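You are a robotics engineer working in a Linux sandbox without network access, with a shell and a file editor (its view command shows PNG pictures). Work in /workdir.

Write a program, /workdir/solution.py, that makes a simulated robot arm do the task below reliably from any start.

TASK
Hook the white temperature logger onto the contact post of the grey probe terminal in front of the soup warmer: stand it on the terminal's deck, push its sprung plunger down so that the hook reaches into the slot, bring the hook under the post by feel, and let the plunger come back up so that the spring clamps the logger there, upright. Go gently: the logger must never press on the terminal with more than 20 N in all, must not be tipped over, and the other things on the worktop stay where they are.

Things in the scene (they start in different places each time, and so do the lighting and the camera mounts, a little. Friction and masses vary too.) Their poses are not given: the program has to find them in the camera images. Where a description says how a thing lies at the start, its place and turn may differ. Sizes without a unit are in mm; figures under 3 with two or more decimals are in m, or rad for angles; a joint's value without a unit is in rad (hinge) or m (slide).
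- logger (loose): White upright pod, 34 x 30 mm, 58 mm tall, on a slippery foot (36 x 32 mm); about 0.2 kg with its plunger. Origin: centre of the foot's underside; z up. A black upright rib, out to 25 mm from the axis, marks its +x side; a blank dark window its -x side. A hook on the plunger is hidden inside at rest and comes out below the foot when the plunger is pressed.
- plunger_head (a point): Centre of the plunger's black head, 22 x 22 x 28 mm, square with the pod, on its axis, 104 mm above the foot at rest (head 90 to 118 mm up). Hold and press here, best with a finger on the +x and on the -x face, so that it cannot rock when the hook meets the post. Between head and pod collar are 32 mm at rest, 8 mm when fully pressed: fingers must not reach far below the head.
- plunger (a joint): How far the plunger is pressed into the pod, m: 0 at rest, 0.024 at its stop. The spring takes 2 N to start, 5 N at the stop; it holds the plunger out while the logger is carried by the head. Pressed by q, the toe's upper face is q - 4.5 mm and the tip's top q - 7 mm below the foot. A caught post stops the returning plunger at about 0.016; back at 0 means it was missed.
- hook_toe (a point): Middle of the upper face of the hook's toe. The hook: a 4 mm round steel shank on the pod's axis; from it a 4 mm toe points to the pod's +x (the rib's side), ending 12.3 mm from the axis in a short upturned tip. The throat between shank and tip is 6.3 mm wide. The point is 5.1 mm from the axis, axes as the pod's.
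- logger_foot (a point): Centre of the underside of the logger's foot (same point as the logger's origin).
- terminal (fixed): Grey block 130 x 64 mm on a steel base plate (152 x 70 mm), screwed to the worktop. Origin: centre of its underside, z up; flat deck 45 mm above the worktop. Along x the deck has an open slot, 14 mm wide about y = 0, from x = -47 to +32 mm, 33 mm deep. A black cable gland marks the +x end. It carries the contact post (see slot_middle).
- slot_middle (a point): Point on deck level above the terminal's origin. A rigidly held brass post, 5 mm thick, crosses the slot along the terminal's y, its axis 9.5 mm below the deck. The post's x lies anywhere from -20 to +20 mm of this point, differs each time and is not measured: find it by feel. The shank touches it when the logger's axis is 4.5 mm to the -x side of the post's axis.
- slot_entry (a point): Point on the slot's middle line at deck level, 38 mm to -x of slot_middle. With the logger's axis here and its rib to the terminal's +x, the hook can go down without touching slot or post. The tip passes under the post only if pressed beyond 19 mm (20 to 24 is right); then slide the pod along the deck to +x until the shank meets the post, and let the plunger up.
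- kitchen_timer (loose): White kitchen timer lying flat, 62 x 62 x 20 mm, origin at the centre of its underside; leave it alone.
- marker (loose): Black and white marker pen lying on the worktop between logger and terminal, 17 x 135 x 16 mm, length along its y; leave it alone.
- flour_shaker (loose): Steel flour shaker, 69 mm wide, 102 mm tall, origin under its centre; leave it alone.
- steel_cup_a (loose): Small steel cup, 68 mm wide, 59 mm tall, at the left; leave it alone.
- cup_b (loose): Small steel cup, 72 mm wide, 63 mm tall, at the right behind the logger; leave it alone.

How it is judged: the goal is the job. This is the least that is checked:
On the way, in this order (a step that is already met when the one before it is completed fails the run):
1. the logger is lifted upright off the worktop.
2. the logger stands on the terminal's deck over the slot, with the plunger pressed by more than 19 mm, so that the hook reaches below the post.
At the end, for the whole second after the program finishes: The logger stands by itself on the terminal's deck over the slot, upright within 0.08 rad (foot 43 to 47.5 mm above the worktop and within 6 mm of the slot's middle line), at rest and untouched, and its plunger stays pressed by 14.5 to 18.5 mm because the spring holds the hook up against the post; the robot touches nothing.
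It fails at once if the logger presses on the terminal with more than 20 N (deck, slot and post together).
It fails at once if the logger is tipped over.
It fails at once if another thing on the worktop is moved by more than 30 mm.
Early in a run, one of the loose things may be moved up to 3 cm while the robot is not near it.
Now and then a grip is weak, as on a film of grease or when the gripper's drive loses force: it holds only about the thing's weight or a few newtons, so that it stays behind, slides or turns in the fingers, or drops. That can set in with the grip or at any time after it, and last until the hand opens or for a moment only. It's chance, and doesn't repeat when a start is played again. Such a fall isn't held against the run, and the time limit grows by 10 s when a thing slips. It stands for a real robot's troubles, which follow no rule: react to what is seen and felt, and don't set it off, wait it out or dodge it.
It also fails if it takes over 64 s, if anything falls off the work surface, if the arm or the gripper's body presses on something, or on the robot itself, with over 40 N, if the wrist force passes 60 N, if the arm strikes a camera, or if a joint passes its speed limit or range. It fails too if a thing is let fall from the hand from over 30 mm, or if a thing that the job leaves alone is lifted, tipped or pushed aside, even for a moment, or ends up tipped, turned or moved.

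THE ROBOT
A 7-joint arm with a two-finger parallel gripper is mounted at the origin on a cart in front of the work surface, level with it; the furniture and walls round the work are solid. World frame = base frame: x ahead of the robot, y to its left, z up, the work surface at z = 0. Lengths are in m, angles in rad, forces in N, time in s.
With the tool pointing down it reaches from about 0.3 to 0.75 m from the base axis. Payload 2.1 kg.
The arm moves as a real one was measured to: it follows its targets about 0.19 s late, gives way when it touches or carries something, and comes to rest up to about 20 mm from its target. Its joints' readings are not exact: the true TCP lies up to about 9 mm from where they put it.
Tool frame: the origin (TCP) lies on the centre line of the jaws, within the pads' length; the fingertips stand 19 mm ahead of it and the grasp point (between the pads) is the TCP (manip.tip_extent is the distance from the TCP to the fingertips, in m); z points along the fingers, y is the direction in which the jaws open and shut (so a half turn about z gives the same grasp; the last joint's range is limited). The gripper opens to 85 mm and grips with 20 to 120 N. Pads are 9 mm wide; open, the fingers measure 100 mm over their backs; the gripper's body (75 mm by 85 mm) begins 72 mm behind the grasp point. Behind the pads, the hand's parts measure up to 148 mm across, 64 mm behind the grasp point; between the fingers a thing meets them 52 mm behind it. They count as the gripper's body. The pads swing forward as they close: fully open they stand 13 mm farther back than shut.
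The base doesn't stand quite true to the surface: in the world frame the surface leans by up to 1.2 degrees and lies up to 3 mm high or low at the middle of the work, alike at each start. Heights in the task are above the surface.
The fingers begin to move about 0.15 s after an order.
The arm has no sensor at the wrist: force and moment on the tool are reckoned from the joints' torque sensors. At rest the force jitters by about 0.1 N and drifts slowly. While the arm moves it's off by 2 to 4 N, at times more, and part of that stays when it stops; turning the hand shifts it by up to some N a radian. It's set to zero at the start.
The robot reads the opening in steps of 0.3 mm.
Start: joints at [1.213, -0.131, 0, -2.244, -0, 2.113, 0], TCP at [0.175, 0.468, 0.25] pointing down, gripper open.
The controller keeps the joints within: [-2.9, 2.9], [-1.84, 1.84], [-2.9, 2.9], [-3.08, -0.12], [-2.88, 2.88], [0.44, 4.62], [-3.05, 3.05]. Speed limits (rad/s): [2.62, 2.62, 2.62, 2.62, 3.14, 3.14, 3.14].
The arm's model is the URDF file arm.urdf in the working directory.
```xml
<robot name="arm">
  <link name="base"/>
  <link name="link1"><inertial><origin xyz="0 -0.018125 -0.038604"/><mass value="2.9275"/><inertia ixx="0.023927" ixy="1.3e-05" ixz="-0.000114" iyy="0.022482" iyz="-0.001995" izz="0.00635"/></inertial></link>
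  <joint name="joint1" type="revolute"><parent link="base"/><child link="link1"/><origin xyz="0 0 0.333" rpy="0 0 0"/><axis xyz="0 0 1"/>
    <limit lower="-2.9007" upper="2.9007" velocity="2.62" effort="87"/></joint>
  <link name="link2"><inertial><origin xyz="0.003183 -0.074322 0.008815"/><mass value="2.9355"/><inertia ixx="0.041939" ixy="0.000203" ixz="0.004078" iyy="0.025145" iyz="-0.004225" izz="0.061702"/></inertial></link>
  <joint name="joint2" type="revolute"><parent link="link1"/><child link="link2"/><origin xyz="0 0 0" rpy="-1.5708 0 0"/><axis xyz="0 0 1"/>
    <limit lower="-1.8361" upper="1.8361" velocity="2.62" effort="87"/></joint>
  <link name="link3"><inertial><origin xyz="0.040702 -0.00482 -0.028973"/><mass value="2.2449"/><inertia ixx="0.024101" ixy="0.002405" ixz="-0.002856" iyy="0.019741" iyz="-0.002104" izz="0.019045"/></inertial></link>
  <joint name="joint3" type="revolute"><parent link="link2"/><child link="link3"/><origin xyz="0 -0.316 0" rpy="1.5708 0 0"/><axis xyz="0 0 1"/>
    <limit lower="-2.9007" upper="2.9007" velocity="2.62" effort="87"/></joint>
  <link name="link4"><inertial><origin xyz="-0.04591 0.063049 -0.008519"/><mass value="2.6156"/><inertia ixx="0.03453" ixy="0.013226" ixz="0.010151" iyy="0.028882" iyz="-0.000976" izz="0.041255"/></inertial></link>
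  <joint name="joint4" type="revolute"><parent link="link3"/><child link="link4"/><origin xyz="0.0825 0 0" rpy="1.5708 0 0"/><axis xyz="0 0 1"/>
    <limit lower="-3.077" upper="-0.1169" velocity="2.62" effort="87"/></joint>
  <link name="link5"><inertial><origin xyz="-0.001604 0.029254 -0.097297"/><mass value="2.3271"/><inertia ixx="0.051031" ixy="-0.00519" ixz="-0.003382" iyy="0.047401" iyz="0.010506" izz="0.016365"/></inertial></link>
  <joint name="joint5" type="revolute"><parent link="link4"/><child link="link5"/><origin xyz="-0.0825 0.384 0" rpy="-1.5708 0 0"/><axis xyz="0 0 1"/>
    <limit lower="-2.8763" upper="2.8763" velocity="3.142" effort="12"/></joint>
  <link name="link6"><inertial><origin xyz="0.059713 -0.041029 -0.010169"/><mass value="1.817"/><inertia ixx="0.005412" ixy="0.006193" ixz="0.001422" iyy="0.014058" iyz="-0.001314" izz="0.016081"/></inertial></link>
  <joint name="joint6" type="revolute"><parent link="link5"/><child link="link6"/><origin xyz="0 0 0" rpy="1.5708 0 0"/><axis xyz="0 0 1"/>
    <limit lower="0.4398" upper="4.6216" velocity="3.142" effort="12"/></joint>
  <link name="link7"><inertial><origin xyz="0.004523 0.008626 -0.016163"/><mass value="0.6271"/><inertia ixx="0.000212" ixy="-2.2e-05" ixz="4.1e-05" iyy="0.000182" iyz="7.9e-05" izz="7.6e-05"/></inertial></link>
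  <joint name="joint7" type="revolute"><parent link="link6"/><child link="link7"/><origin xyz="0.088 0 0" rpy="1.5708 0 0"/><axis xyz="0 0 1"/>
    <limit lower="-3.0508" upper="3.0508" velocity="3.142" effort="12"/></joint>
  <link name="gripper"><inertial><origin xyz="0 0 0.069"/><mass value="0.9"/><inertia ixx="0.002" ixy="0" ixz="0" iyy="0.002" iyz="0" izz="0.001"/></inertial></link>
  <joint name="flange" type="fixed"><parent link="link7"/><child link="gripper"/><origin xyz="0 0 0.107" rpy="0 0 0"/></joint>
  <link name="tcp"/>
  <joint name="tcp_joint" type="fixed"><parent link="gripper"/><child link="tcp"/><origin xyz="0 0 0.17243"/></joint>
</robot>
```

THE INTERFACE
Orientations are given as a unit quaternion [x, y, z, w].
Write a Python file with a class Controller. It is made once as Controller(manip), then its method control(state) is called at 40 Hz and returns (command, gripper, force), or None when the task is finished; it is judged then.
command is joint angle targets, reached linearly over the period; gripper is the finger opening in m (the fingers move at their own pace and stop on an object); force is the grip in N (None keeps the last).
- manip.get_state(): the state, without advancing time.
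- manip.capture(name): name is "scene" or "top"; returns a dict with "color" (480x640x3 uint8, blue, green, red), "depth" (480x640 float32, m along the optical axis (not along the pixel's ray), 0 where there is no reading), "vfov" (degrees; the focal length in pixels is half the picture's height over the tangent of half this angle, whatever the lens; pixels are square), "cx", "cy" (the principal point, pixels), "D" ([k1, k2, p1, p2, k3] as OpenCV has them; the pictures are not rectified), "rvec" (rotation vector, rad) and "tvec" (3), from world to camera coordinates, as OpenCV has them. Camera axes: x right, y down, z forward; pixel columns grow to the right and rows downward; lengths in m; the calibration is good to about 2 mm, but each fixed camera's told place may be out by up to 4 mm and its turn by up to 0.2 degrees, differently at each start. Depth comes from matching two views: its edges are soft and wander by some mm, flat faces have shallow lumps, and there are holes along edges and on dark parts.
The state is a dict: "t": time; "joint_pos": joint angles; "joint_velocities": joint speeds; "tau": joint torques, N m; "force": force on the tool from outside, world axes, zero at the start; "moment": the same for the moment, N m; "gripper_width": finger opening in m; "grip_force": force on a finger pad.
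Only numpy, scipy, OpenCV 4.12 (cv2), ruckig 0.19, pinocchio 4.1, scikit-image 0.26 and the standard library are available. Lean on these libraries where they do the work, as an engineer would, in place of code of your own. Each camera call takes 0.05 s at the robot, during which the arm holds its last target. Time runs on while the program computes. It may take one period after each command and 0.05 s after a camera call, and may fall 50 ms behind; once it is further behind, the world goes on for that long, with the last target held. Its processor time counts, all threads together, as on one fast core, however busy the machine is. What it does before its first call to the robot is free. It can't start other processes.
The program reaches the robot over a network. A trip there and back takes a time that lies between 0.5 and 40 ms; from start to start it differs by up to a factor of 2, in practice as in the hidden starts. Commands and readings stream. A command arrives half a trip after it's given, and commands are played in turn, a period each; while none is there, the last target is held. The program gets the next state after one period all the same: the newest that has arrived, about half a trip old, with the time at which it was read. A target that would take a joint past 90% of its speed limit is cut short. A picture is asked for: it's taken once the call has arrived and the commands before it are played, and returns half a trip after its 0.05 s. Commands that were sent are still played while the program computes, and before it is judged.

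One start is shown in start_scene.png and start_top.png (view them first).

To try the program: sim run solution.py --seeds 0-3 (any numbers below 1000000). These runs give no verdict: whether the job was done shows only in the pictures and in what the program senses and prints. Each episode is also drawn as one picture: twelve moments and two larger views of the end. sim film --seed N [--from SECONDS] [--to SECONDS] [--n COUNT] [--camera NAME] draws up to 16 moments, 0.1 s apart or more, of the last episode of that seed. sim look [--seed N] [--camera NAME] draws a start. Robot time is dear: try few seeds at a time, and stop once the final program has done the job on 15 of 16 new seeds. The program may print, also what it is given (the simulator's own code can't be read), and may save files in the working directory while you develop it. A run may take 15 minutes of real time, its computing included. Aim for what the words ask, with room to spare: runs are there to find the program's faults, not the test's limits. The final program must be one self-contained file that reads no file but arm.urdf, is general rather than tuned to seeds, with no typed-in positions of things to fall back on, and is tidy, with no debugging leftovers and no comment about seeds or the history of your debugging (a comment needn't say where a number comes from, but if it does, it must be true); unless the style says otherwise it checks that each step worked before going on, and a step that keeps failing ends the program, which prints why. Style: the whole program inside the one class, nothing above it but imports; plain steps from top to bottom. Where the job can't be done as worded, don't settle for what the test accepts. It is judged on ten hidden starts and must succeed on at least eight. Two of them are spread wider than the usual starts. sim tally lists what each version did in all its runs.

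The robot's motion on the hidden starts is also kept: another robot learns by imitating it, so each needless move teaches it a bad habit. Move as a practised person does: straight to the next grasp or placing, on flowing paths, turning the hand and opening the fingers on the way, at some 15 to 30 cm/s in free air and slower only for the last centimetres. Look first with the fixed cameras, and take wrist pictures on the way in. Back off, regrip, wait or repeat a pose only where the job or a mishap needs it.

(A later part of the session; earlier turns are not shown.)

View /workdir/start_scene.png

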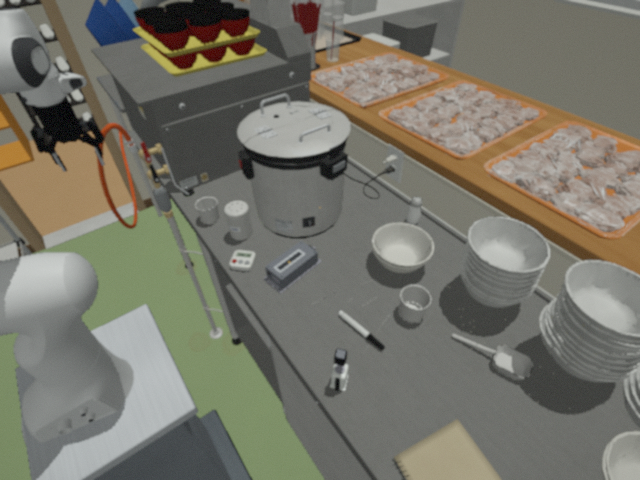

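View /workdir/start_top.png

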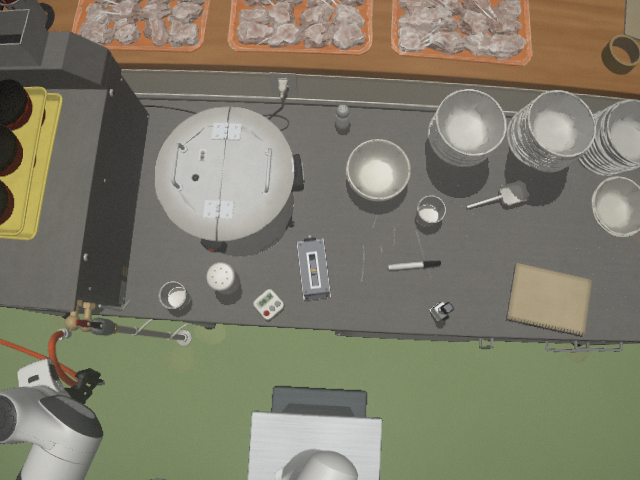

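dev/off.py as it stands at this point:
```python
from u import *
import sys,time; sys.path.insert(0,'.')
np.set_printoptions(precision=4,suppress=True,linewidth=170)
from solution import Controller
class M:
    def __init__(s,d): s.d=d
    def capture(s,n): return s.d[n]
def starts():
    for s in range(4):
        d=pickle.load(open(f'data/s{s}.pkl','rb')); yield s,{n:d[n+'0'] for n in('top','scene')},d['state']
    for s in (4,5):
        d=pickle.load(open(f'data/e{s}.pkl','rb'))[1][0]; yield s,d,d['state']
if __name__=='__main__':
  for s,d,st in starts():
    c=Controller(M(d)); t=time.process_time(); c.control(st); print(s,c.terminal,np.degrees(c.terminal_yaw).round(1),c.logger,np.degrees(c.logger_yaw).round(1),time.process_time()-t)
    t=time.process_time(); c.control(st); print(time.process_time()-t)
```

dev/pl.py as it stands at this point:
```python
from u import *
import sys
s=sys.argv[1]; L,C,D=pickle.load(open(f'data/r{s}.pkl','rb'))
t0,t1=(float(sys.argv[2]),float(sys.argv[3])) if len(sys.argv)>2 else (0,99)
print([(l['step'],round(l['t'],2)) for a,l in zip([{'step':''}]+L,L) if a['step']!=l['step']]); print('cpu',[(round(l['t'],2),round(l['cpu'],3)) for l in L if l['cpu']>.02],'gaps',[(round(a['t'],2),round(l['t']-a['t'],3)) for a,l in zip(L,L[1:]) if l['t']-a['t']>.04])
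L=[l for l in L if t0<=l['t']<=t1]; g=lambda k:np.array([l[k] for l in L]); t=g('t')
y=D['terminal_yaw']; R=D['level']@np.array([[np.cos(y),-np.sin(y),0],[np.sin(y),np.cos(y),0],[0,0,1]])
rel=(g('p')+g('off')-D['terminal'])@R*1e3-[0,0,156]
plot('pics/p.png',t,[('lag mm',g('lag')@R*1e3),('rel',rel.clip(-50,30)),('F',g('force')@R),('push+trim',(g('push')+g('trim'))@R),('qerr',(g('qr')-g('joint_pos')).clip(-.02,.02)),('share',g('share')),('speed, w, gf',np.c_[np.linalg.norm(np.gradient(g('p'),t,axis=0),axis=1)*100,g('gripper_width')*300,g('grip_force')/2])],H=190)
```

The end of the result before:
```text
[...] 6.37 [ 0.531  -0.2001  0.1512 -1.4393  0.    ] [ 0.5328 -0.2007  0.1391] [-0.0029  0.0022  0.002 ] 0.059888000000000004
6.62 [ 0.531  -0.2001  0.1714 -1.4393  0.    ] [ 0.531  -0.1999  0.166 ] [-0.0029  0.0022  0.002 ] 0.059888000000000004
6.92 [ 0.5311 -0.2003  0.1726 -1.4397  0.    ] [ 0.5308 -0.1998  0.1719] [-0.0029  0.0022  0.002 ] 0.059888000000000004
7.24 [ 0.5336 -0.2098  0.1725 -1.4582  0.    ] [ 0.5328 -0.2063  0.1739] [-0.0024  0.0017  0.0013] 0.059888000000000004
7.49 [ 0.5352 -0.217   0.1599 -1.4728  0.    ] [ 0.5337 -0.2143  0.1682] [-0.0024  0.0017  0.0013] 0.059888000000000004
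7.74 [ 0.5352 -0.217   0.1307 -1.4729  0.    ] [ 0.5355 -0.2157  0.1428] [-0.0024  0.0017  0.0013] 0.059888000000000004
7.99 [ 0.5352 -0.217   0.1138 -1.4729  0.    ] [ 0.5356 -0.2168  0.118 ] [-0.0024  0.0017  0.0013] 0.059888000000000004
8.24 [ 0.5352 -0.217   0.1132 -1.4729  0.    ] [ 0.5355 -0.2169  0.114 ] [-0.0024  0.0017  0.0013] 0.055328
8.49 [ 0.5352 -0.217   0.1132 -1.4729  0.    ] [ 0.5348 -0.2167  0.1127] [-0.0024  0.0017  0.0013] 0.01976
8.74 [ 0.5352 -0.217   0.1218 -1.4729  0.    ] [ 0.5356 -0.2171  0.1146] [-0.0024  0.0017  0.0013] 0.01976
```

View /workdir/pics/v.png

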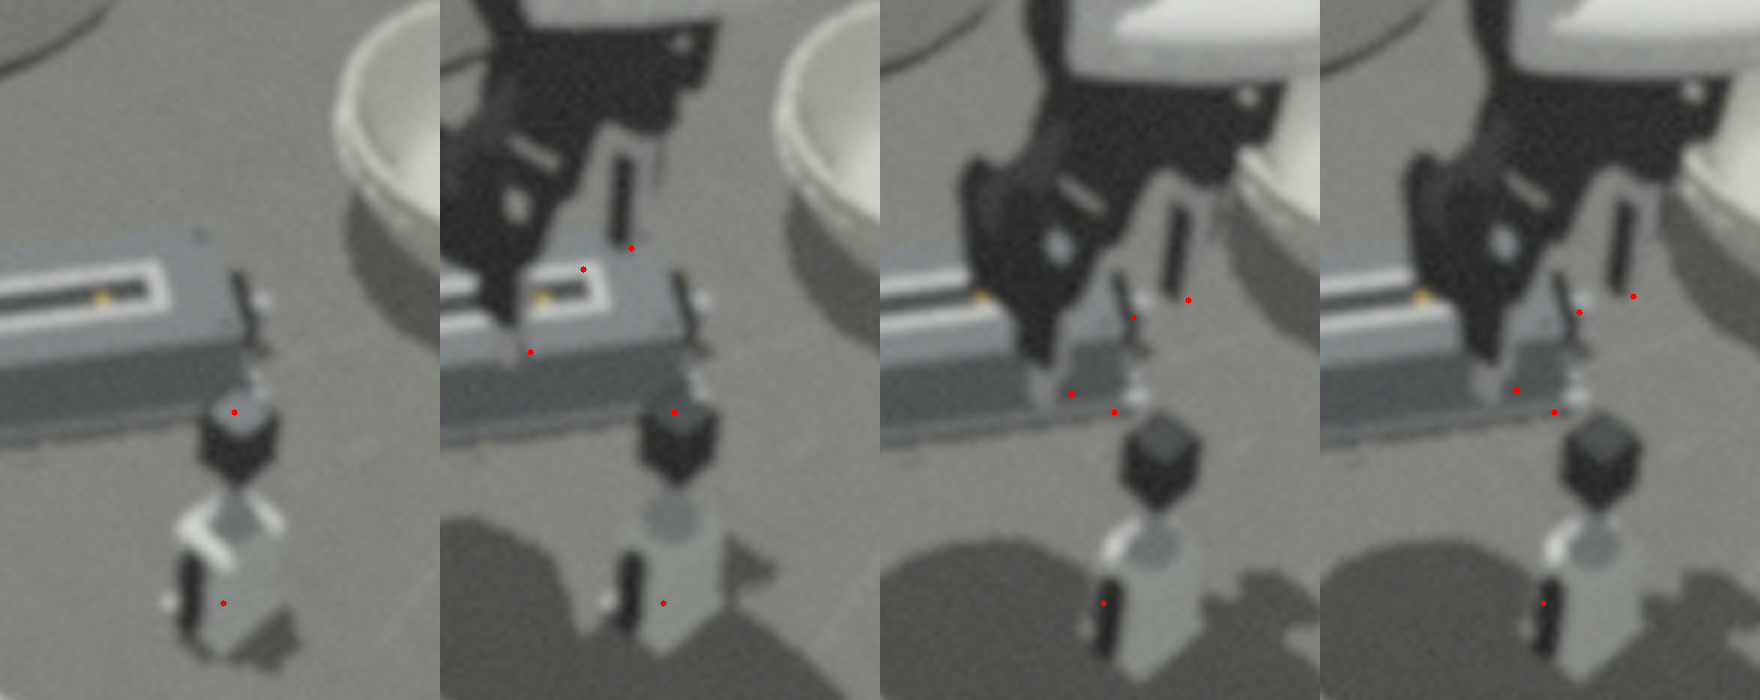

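```bash
cd /workdir; sim film --seed 0 --from 3.0 --to 4.1 --n 12 --camera scene
```

```text
picture: /workdir/pics/part_1_0.png
```

View /workdir/pics/part_1_0.png

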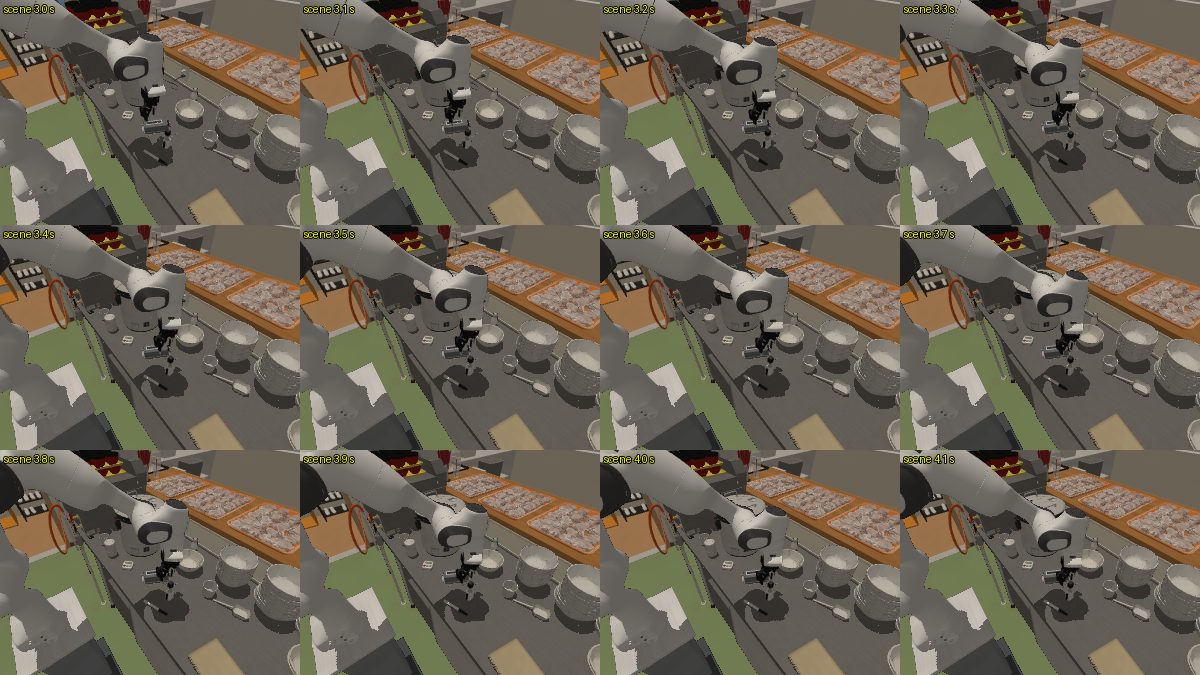

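```bash
cd /workdir; cat > dev/t3.py <<'E'
from off import *
import io,contextlib
from scipy.optimize import least_squares
def post(c,k):
    xs=np.arange(-.028,.028,.0005); P=np.array([[x,y,.0375] for x in xs for y in(-.002,0,.002,.004)])@c.axes(c.terminal_yaw).T+c.terminal
    uv=proj(k,P).astype('f4'); im=k['color'].astype('f4'); w=cv2.remap(im[...,2]-im[...,0],uv[None,:,0],uv[None,:,1],1).reshape(-1,4).mean(1); w=np.maximum(w-(w.max()+np.median(w))/2,0)
    return (w@xs)/w.sum()*1e3
if __name__=='__main__':
 for s in sys.argv[1:]:
  L,C,D=pickle.load(open(f'data/r{s}.pkl','rb'))
  m=M({n:c for n,i,c in C[:2]}); c=Controller(m)
  with contextlib.redirect_stdout(io.StringIO()): c.control(L[0])
  print('seed',s,'post-4.5',post(c,C[1][2])-4.5); A=c.axes(c.terminal_yaw)
  for n,i,k in C[2:]:
    m.d[n]=k; v=c.look(n); j=min(i+1,len(L)-1); T=c.forward(L[i]['joint_pos']*.88+.12*L[j]['joint_pos']); v['hand']=T
    P=(v['points'].reshape(-1,3)-T.translation)@T.rotation*1e3; r=np.hypot(P[:,0],P[:,1]); Q=P[(r<50)&(r>25)&(P[:,2]<-135)&(P[:,2]>-160)]
    x=least_squares(lambda x:np.hypot(*(Q[:,:2]-x).T)-37.3,[0.,0],loss='cauchy').x
    Q=P[(abs(P[:,0])<20)&(abs(P[:,1])<45)&(P[:,2]>-30)&(P[:,2]<5)]
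    with contextlib.redirect_stdout(io.StringIO()): h=c.find_hand(v)*1e3; foot=T.act(np.array([0,0,.111])); p=c.find_pod(v,foot+h*1e-3,c.terminal_yaw) if L[i]['gripper_width']<.03 else None
    print(L[i]['t'],L[i]['step'],'cyl',(T.rotation@np.r_[x,0]@A).round(1),'hand',(h@A).round(1),'fingers',(T.rotation@Q.mean(0)@A).round(1),'pod',None if p is None else ((p*1e3+h)@A).round(1),'w',L[i]['gripper_width'],'tilt',(T.rotation[:,2]@A)[:2])
E
python3 dev/t3.py 0 1;  python3 dev/pl.py 1 6 99
```

View /workdir/pics/p.png

```text
seed 0 post-4.5 7.734268613032452
3.1833 grasp cyl [-2.8 -2.5 -0. ] hand [-3.6  0.5  2. ] fingers [ 0.8  6.2 14.5] pod None w 0.059888000000000004 tilt [ 0.0026 -0.0003]
6.7917 inspect cyl [-3.  -9.7  0. ] hand [-2.9  0.2  2.3] fingers [ 4.6  7.6 13. ] pod None w 0.059888000000000004 tilt [-0.0024 -0.0016]
7.1 grasp cyl [-3.  -4.5 -0. ] hand [-2.8  0.2  1.3] fingers [ 1.2  5.6 13.9] pod None w 0.059888000000000004 tilt [ 0.0018 -0.001 ]
10.9167 carry cyl [-3.1 -0.8  0. ] hand [-2.8 -1.1  0.8] fingers [-6.9 -2.9 10. ] pod [-8.4  5.9  2.6] w 0.01976 tilt [-0.0044 -0.0007]
17.075 inspect cyl [-3.1 -1.1  0. ] hand [-4.8 -0.5  4.2] fingers [ 3.3 -1.9 15.4] pod None w 0.059888000000000004 tilt [-0.0029  0.0005]
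17.2333 grasp cyl [-3.4 -1.1  0. ] hand [-3.9 -0.7  3.5] fingers [ 5.  -0.9 15.2] pod None w 0.059888000000000004 tilt [-0.0013  0.001 ]
21.7917 inspect cyl [-3.1 -0.6  0. ] hand [-4.2 -0.5  3.1] fingers [-0.1  0.1 15.4] pod None w 0.059888000000000004 tilt [-0.0028  0.0002]
21.9833 grasp cyl [-2.8 -1.3  0. ] hand [-4.2 -0.7  2.9] fingers [ 0.6 -1.9 16.4] pod None w 0.059888000000000004 tilt [-0.0007  0.001 ]
26.5167 inspect cyl [-3.1 -0.7  0. ] hand [-4.2 -0.5  2.9] fingers [ 0.9 -2.7 16.7] pod None w 0.059888000000000004 tilt [-0.0028  0.0001]
seed 1 post-4.5 -13.362893567340615
3.5 grasp cyl [ 0.1  3.2 -0. ] hand [ 1.1  3.  -3.2] fingers [-37.1  -0.5  14.5] pod None w 0.059888000000000004 tilt [ 0.0021 -0.0025]
6.8917 carry cyl [ 0.1  1.  -0. ] hand [ 1.3  2.8 -5.3] fingers [-6.6 -0.8 10.9] pod [-1.9  1.6 -2.6] w 0.01976 tilt [-0.0034 -0.0006]
12.6083 inspect cyl [ 0.2  0.6 -0. ] hand [ 0.2  2.3 -1.5] fingers [-4.8  3.9 14.7] pod None w 0.059888000000000004 tilt [-0.0026 -0.0006]
[('grasp', 0.0), ('carry', 5.12), ('press', 6.98), ('slide', 8.66), ('let_up', 10.38), ('release', 11.41), ('inspect', 12.61)]
cpu [(0.0, 0.327), (3.59, 0.054)] gaps [(0.0, 0.35), (3.5, 0.092), (6.89, 0.092)]
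```

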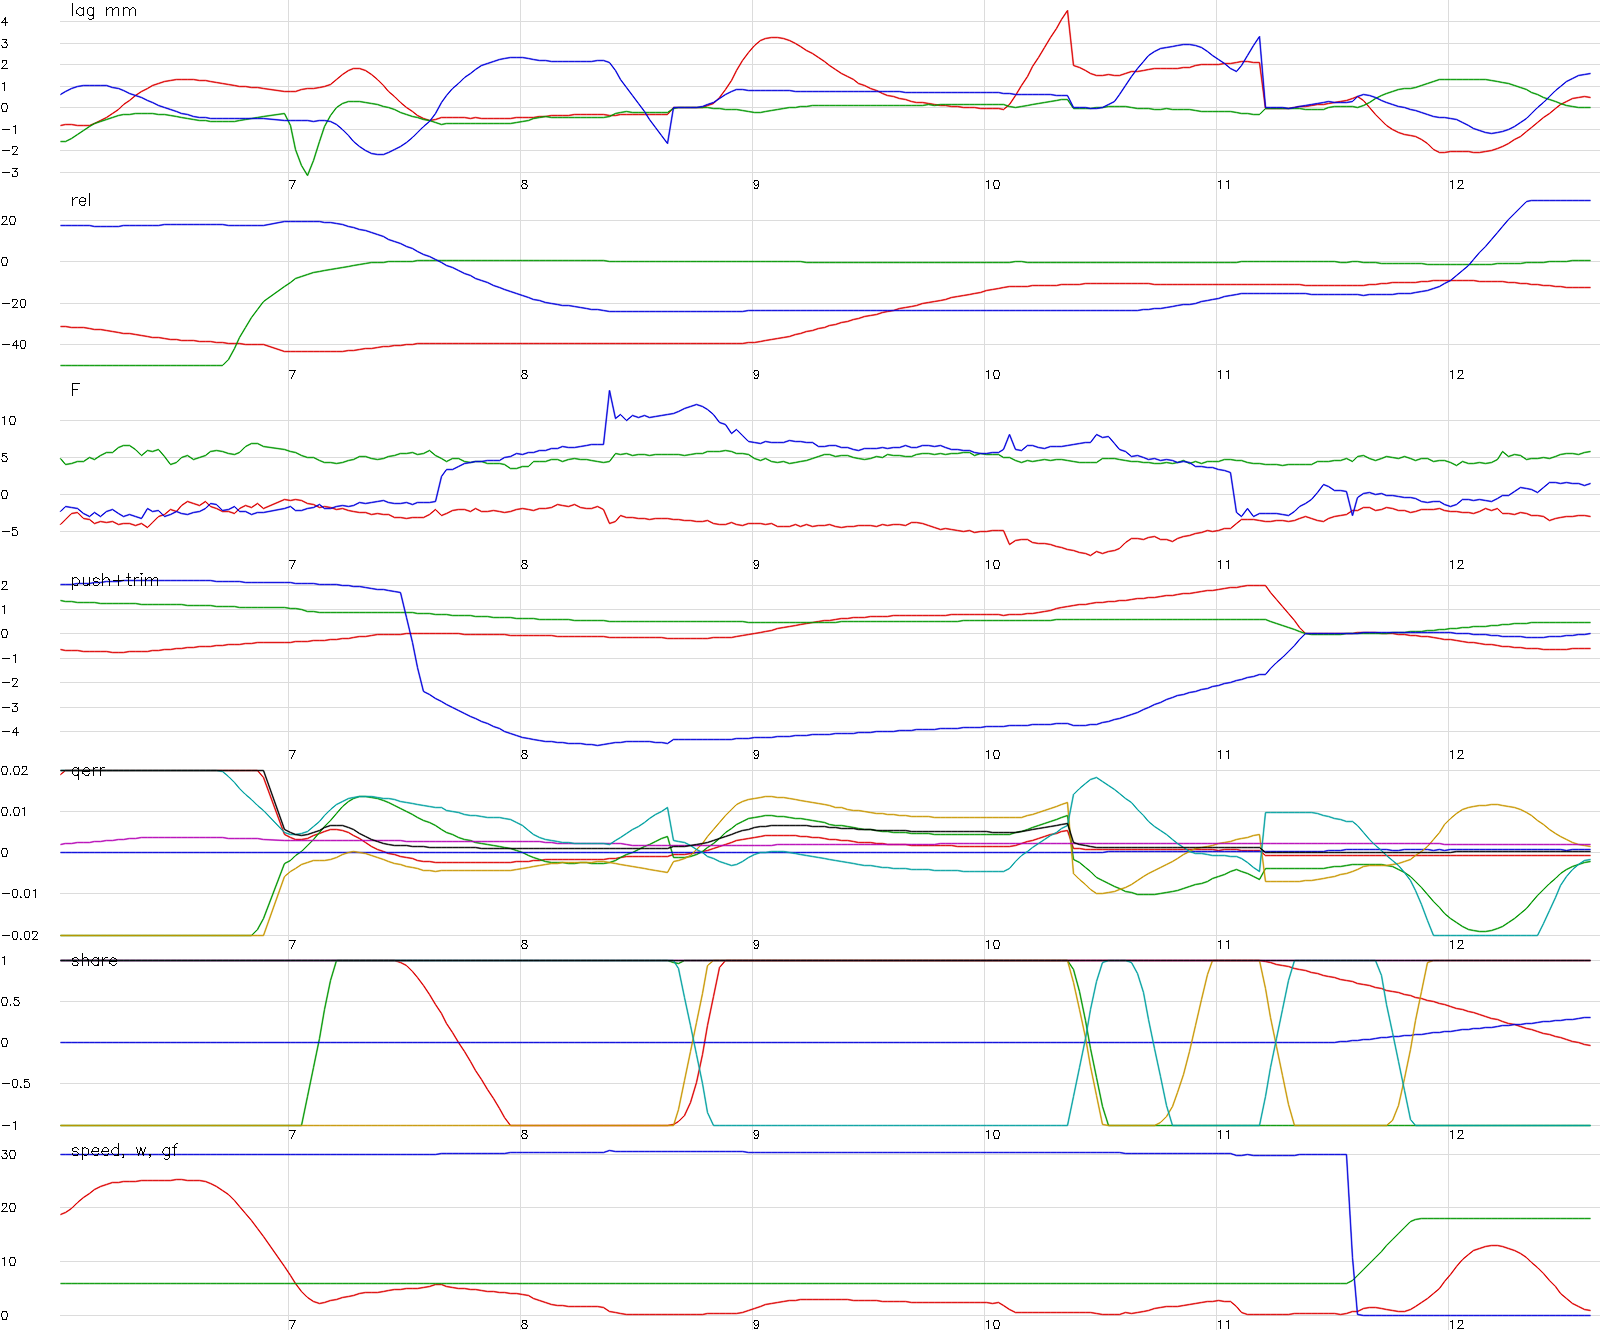

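```bash
cd /workdir; cat > dev/t4.py <<'E'
from off import *
import io,contextlib
out=[]
for s in sys.argv[1:]:
  L,C,D=pickle.load(open(f'data/r{s}.pkl','rb'))
  m=M({n:c for n,i,c in C[:2]}); c=Controller(m)
  with contextlib.redirect_stdout(io.StringIO()): c.control(L[0])
  A=c.axes(c.terminal_yaw)
  for n,i,k in C[2:]:
    if L[i]['step']!='carry' and i<len(L)-3: continue
    m.d[n]=k; v=c.look(n); j=min(i+1,len(L)-1); T=c.forward(L[i]['joint_pos']*.88+.12*L[j]['joint_pos']); v['hand']=T
    if L[i]['step']=='carry':
        foot=T.act(np.array([0,0,.111]))+L[i]['off']; q=0; yaw=np.arctan2(T.rotation[1,0],T.rotation[0,0])-c.side
        yaw=c.terminal_yaw+(yaw-c.terminal_yaw+np.pi/2)%np.pi-np.pi/2
    else: foot,yaw,q=c.find_logger([v])
    p=foot+c.find_pod(v,foot,yaw); B=c.logger_boxes(q)
    f2,y2,_=c.refine(v,B,p,yaw,c.window(v,B,p,yaw,2),c.SHADES)
    print(s,L[i]['step'],'prior',c.in_terminal(foot)*1e3,'pod',c.in_terminal(p)*1e3,'colour',c.in_terminal(f2)*1e3,np.degrees([yaw-c.terminal_yaw,y2-c.terminal_yaw]))
    col=[]
    for f,y in((foot,yaw),(p,yaw),(f2,y2)):
        w=c.window(v,B,foot,yaw,10); S=7; im=cv2.resize(k['color'][w[1]:w[1]+w[3],w[0]:w[0]+w[2]],None,fx=S,fy=S,interpolation=cv2.INTER_CUBIC)
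        uv=((c.project(v,c.box_corners(B,f,y)[1])-w[:2]+.5)*S).reshape(-1,8,2).astype('i4')
        for b in(1,2,3,7): cv2.polylines(im,[cv2.convexHull(uv[b])],True,(0,0,255),1)
        o=np.zeros((520,340,3),'u1'); im=im[:520,:340]; o[:im.shape[0],:im.shape[1]]=im; col.append(o)
    out.append(np.hstack(col))
if len(out)%2: out.append(out[0]*0)
cv2.imwrite('pics/v.png',np.vstack([np.hstack(out[i:i+2]) for i in range(0,len(out),2)]))
E
python3 dev/t4.py 0 1 | grep -v summit
```

View /workdir/pics/v.png

```text
pod 302 [-5.9091  5.006   1.3481] 1.1800675718490323
0 carry prior [-37.7021  -5.7331  61.7877] pod [-43.1036  -0.1831  63.1358] colour [-43.2299   1.2409  63.1358] [-5.5066 -4.7256]
logger 0.3030749559402466 48 0.0165
pod 286 [-0.5088 -1.1542  1.2763] 1.1901899736835464
0 inspect prior [ 8.4069 -0.4609 44.9919] pod [ 7.8878 -1.6104 46.2682] colour [ 7.9481 -2.1955 46.2682] [359.4856 361.0682]
pod 299 [-2.8526 -2.6079  0.4345] 1.068088088720975
1 carry prior [-40.602  -17.9413  62.597 ] pod [-43.4386 -20.5666  63.0315] colour [-40.7751 -18.2245  63.0315] [ 0.3502 -2.6438]
logger 0.23214858770370483 72 0.0165
pod 259 [-0.2836  1.1405 -0.9153] 1.2939171386765551
1 inspect prior [-12.3968   1.6981  44.9948] pod [-12.6254   2.8509  44.0795] colour [-11.7218   2.2802  44.0795] [-2.7478 -1.8889]
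```

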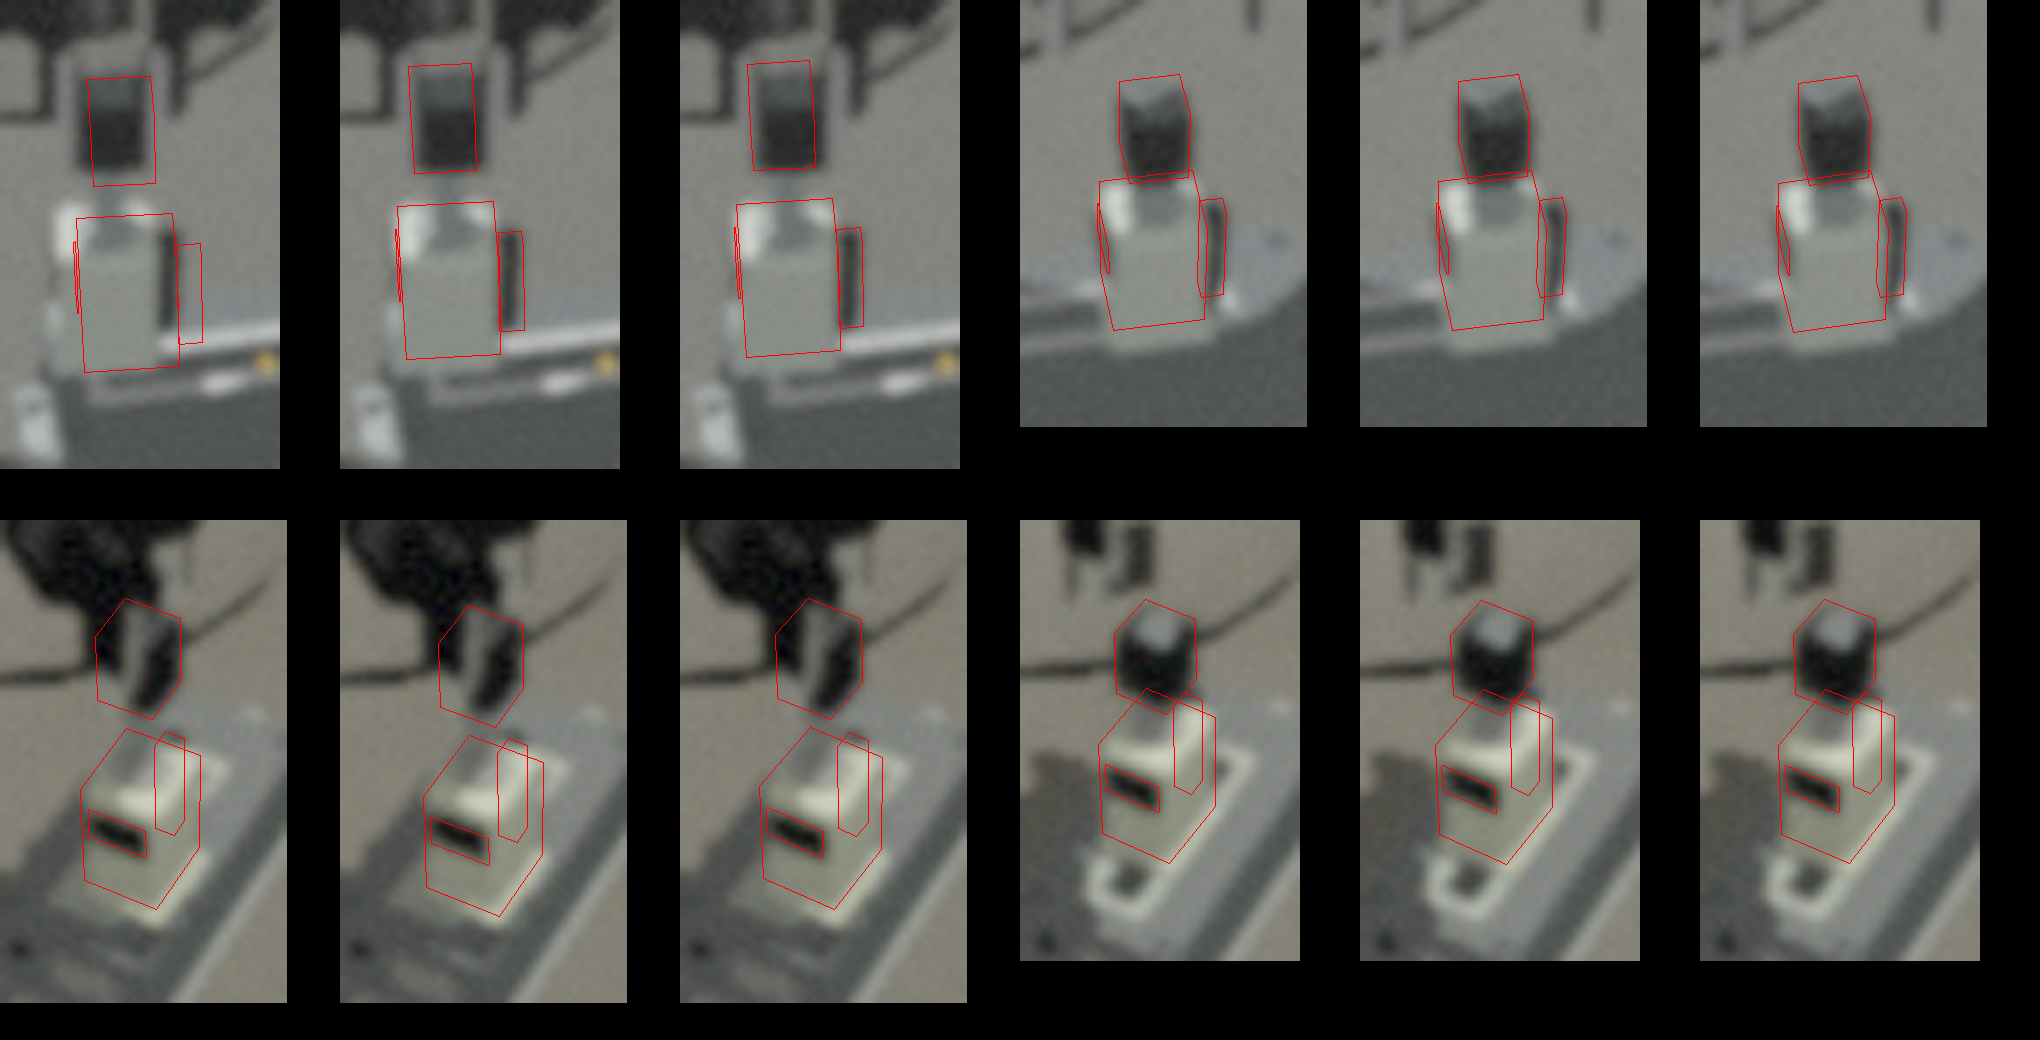

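```bash
cd /workdir; sed -e "s/if L\[i\]\['step'\]!='carry' and i<len(L)-3: continue/if L[i]['step']=='carry' or L[i]['t']>8: continue/" -e "s/p=foot+c.find_pod(v,foot,yaw)/p=c.find_pod(v,foot,yaw); p=foot if p is None else foot+p/" dev/t4.py > dev/t5.py; python3 dev/t5.py 0 1 | grep -v summit
```

View /workdir/pics/v.png

```text
logger 0.3670079708099365 48 0.0
pod 245 [2.2377 0.8625 0.4839] 1.1680955860288158
0 grasp prior [  35.9232 -126.4396   -0.    ] pod [  34.7212 -128.5147    0.4838] colour [  35.7503 -127.0759    0.4838] [218.8389 218.8137]
logger 0.371337890625 48 0.0
pod 273 [1.5201 1.23   0.5959] 0.9779030356172171
0 inspect prior [  48.3503 -141.2694   -0.    ] pod [  47.7588 -143.1332    0.5959] colour [  47.9791 -142.154     0.5959] [213.4146 213.5171]
logger 0.3564116954803467 48 0.0
pod 271 [ 1.9917  1.3967 -0.5971] 1.002480846109913
0 grasp prior [  48.0692 -141.2077   -0.    ] pod [  47.221  -143.4876   -0.5971] colour [  48.1458 -141.3109   -0.5971] [214.5538 213.2054]
logger 0.3145427107810974 48 0.0
pod 281 [0.2574 0.0933 0.4873] 1.208327108590284
1 grasp prior [ -30.1936 -251.3956    0.0001] pod [ -29.9404 -251.2915    0.4875] colour [ -30.5018 -251.336     0.4875] [2.4228 2.5681]
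```

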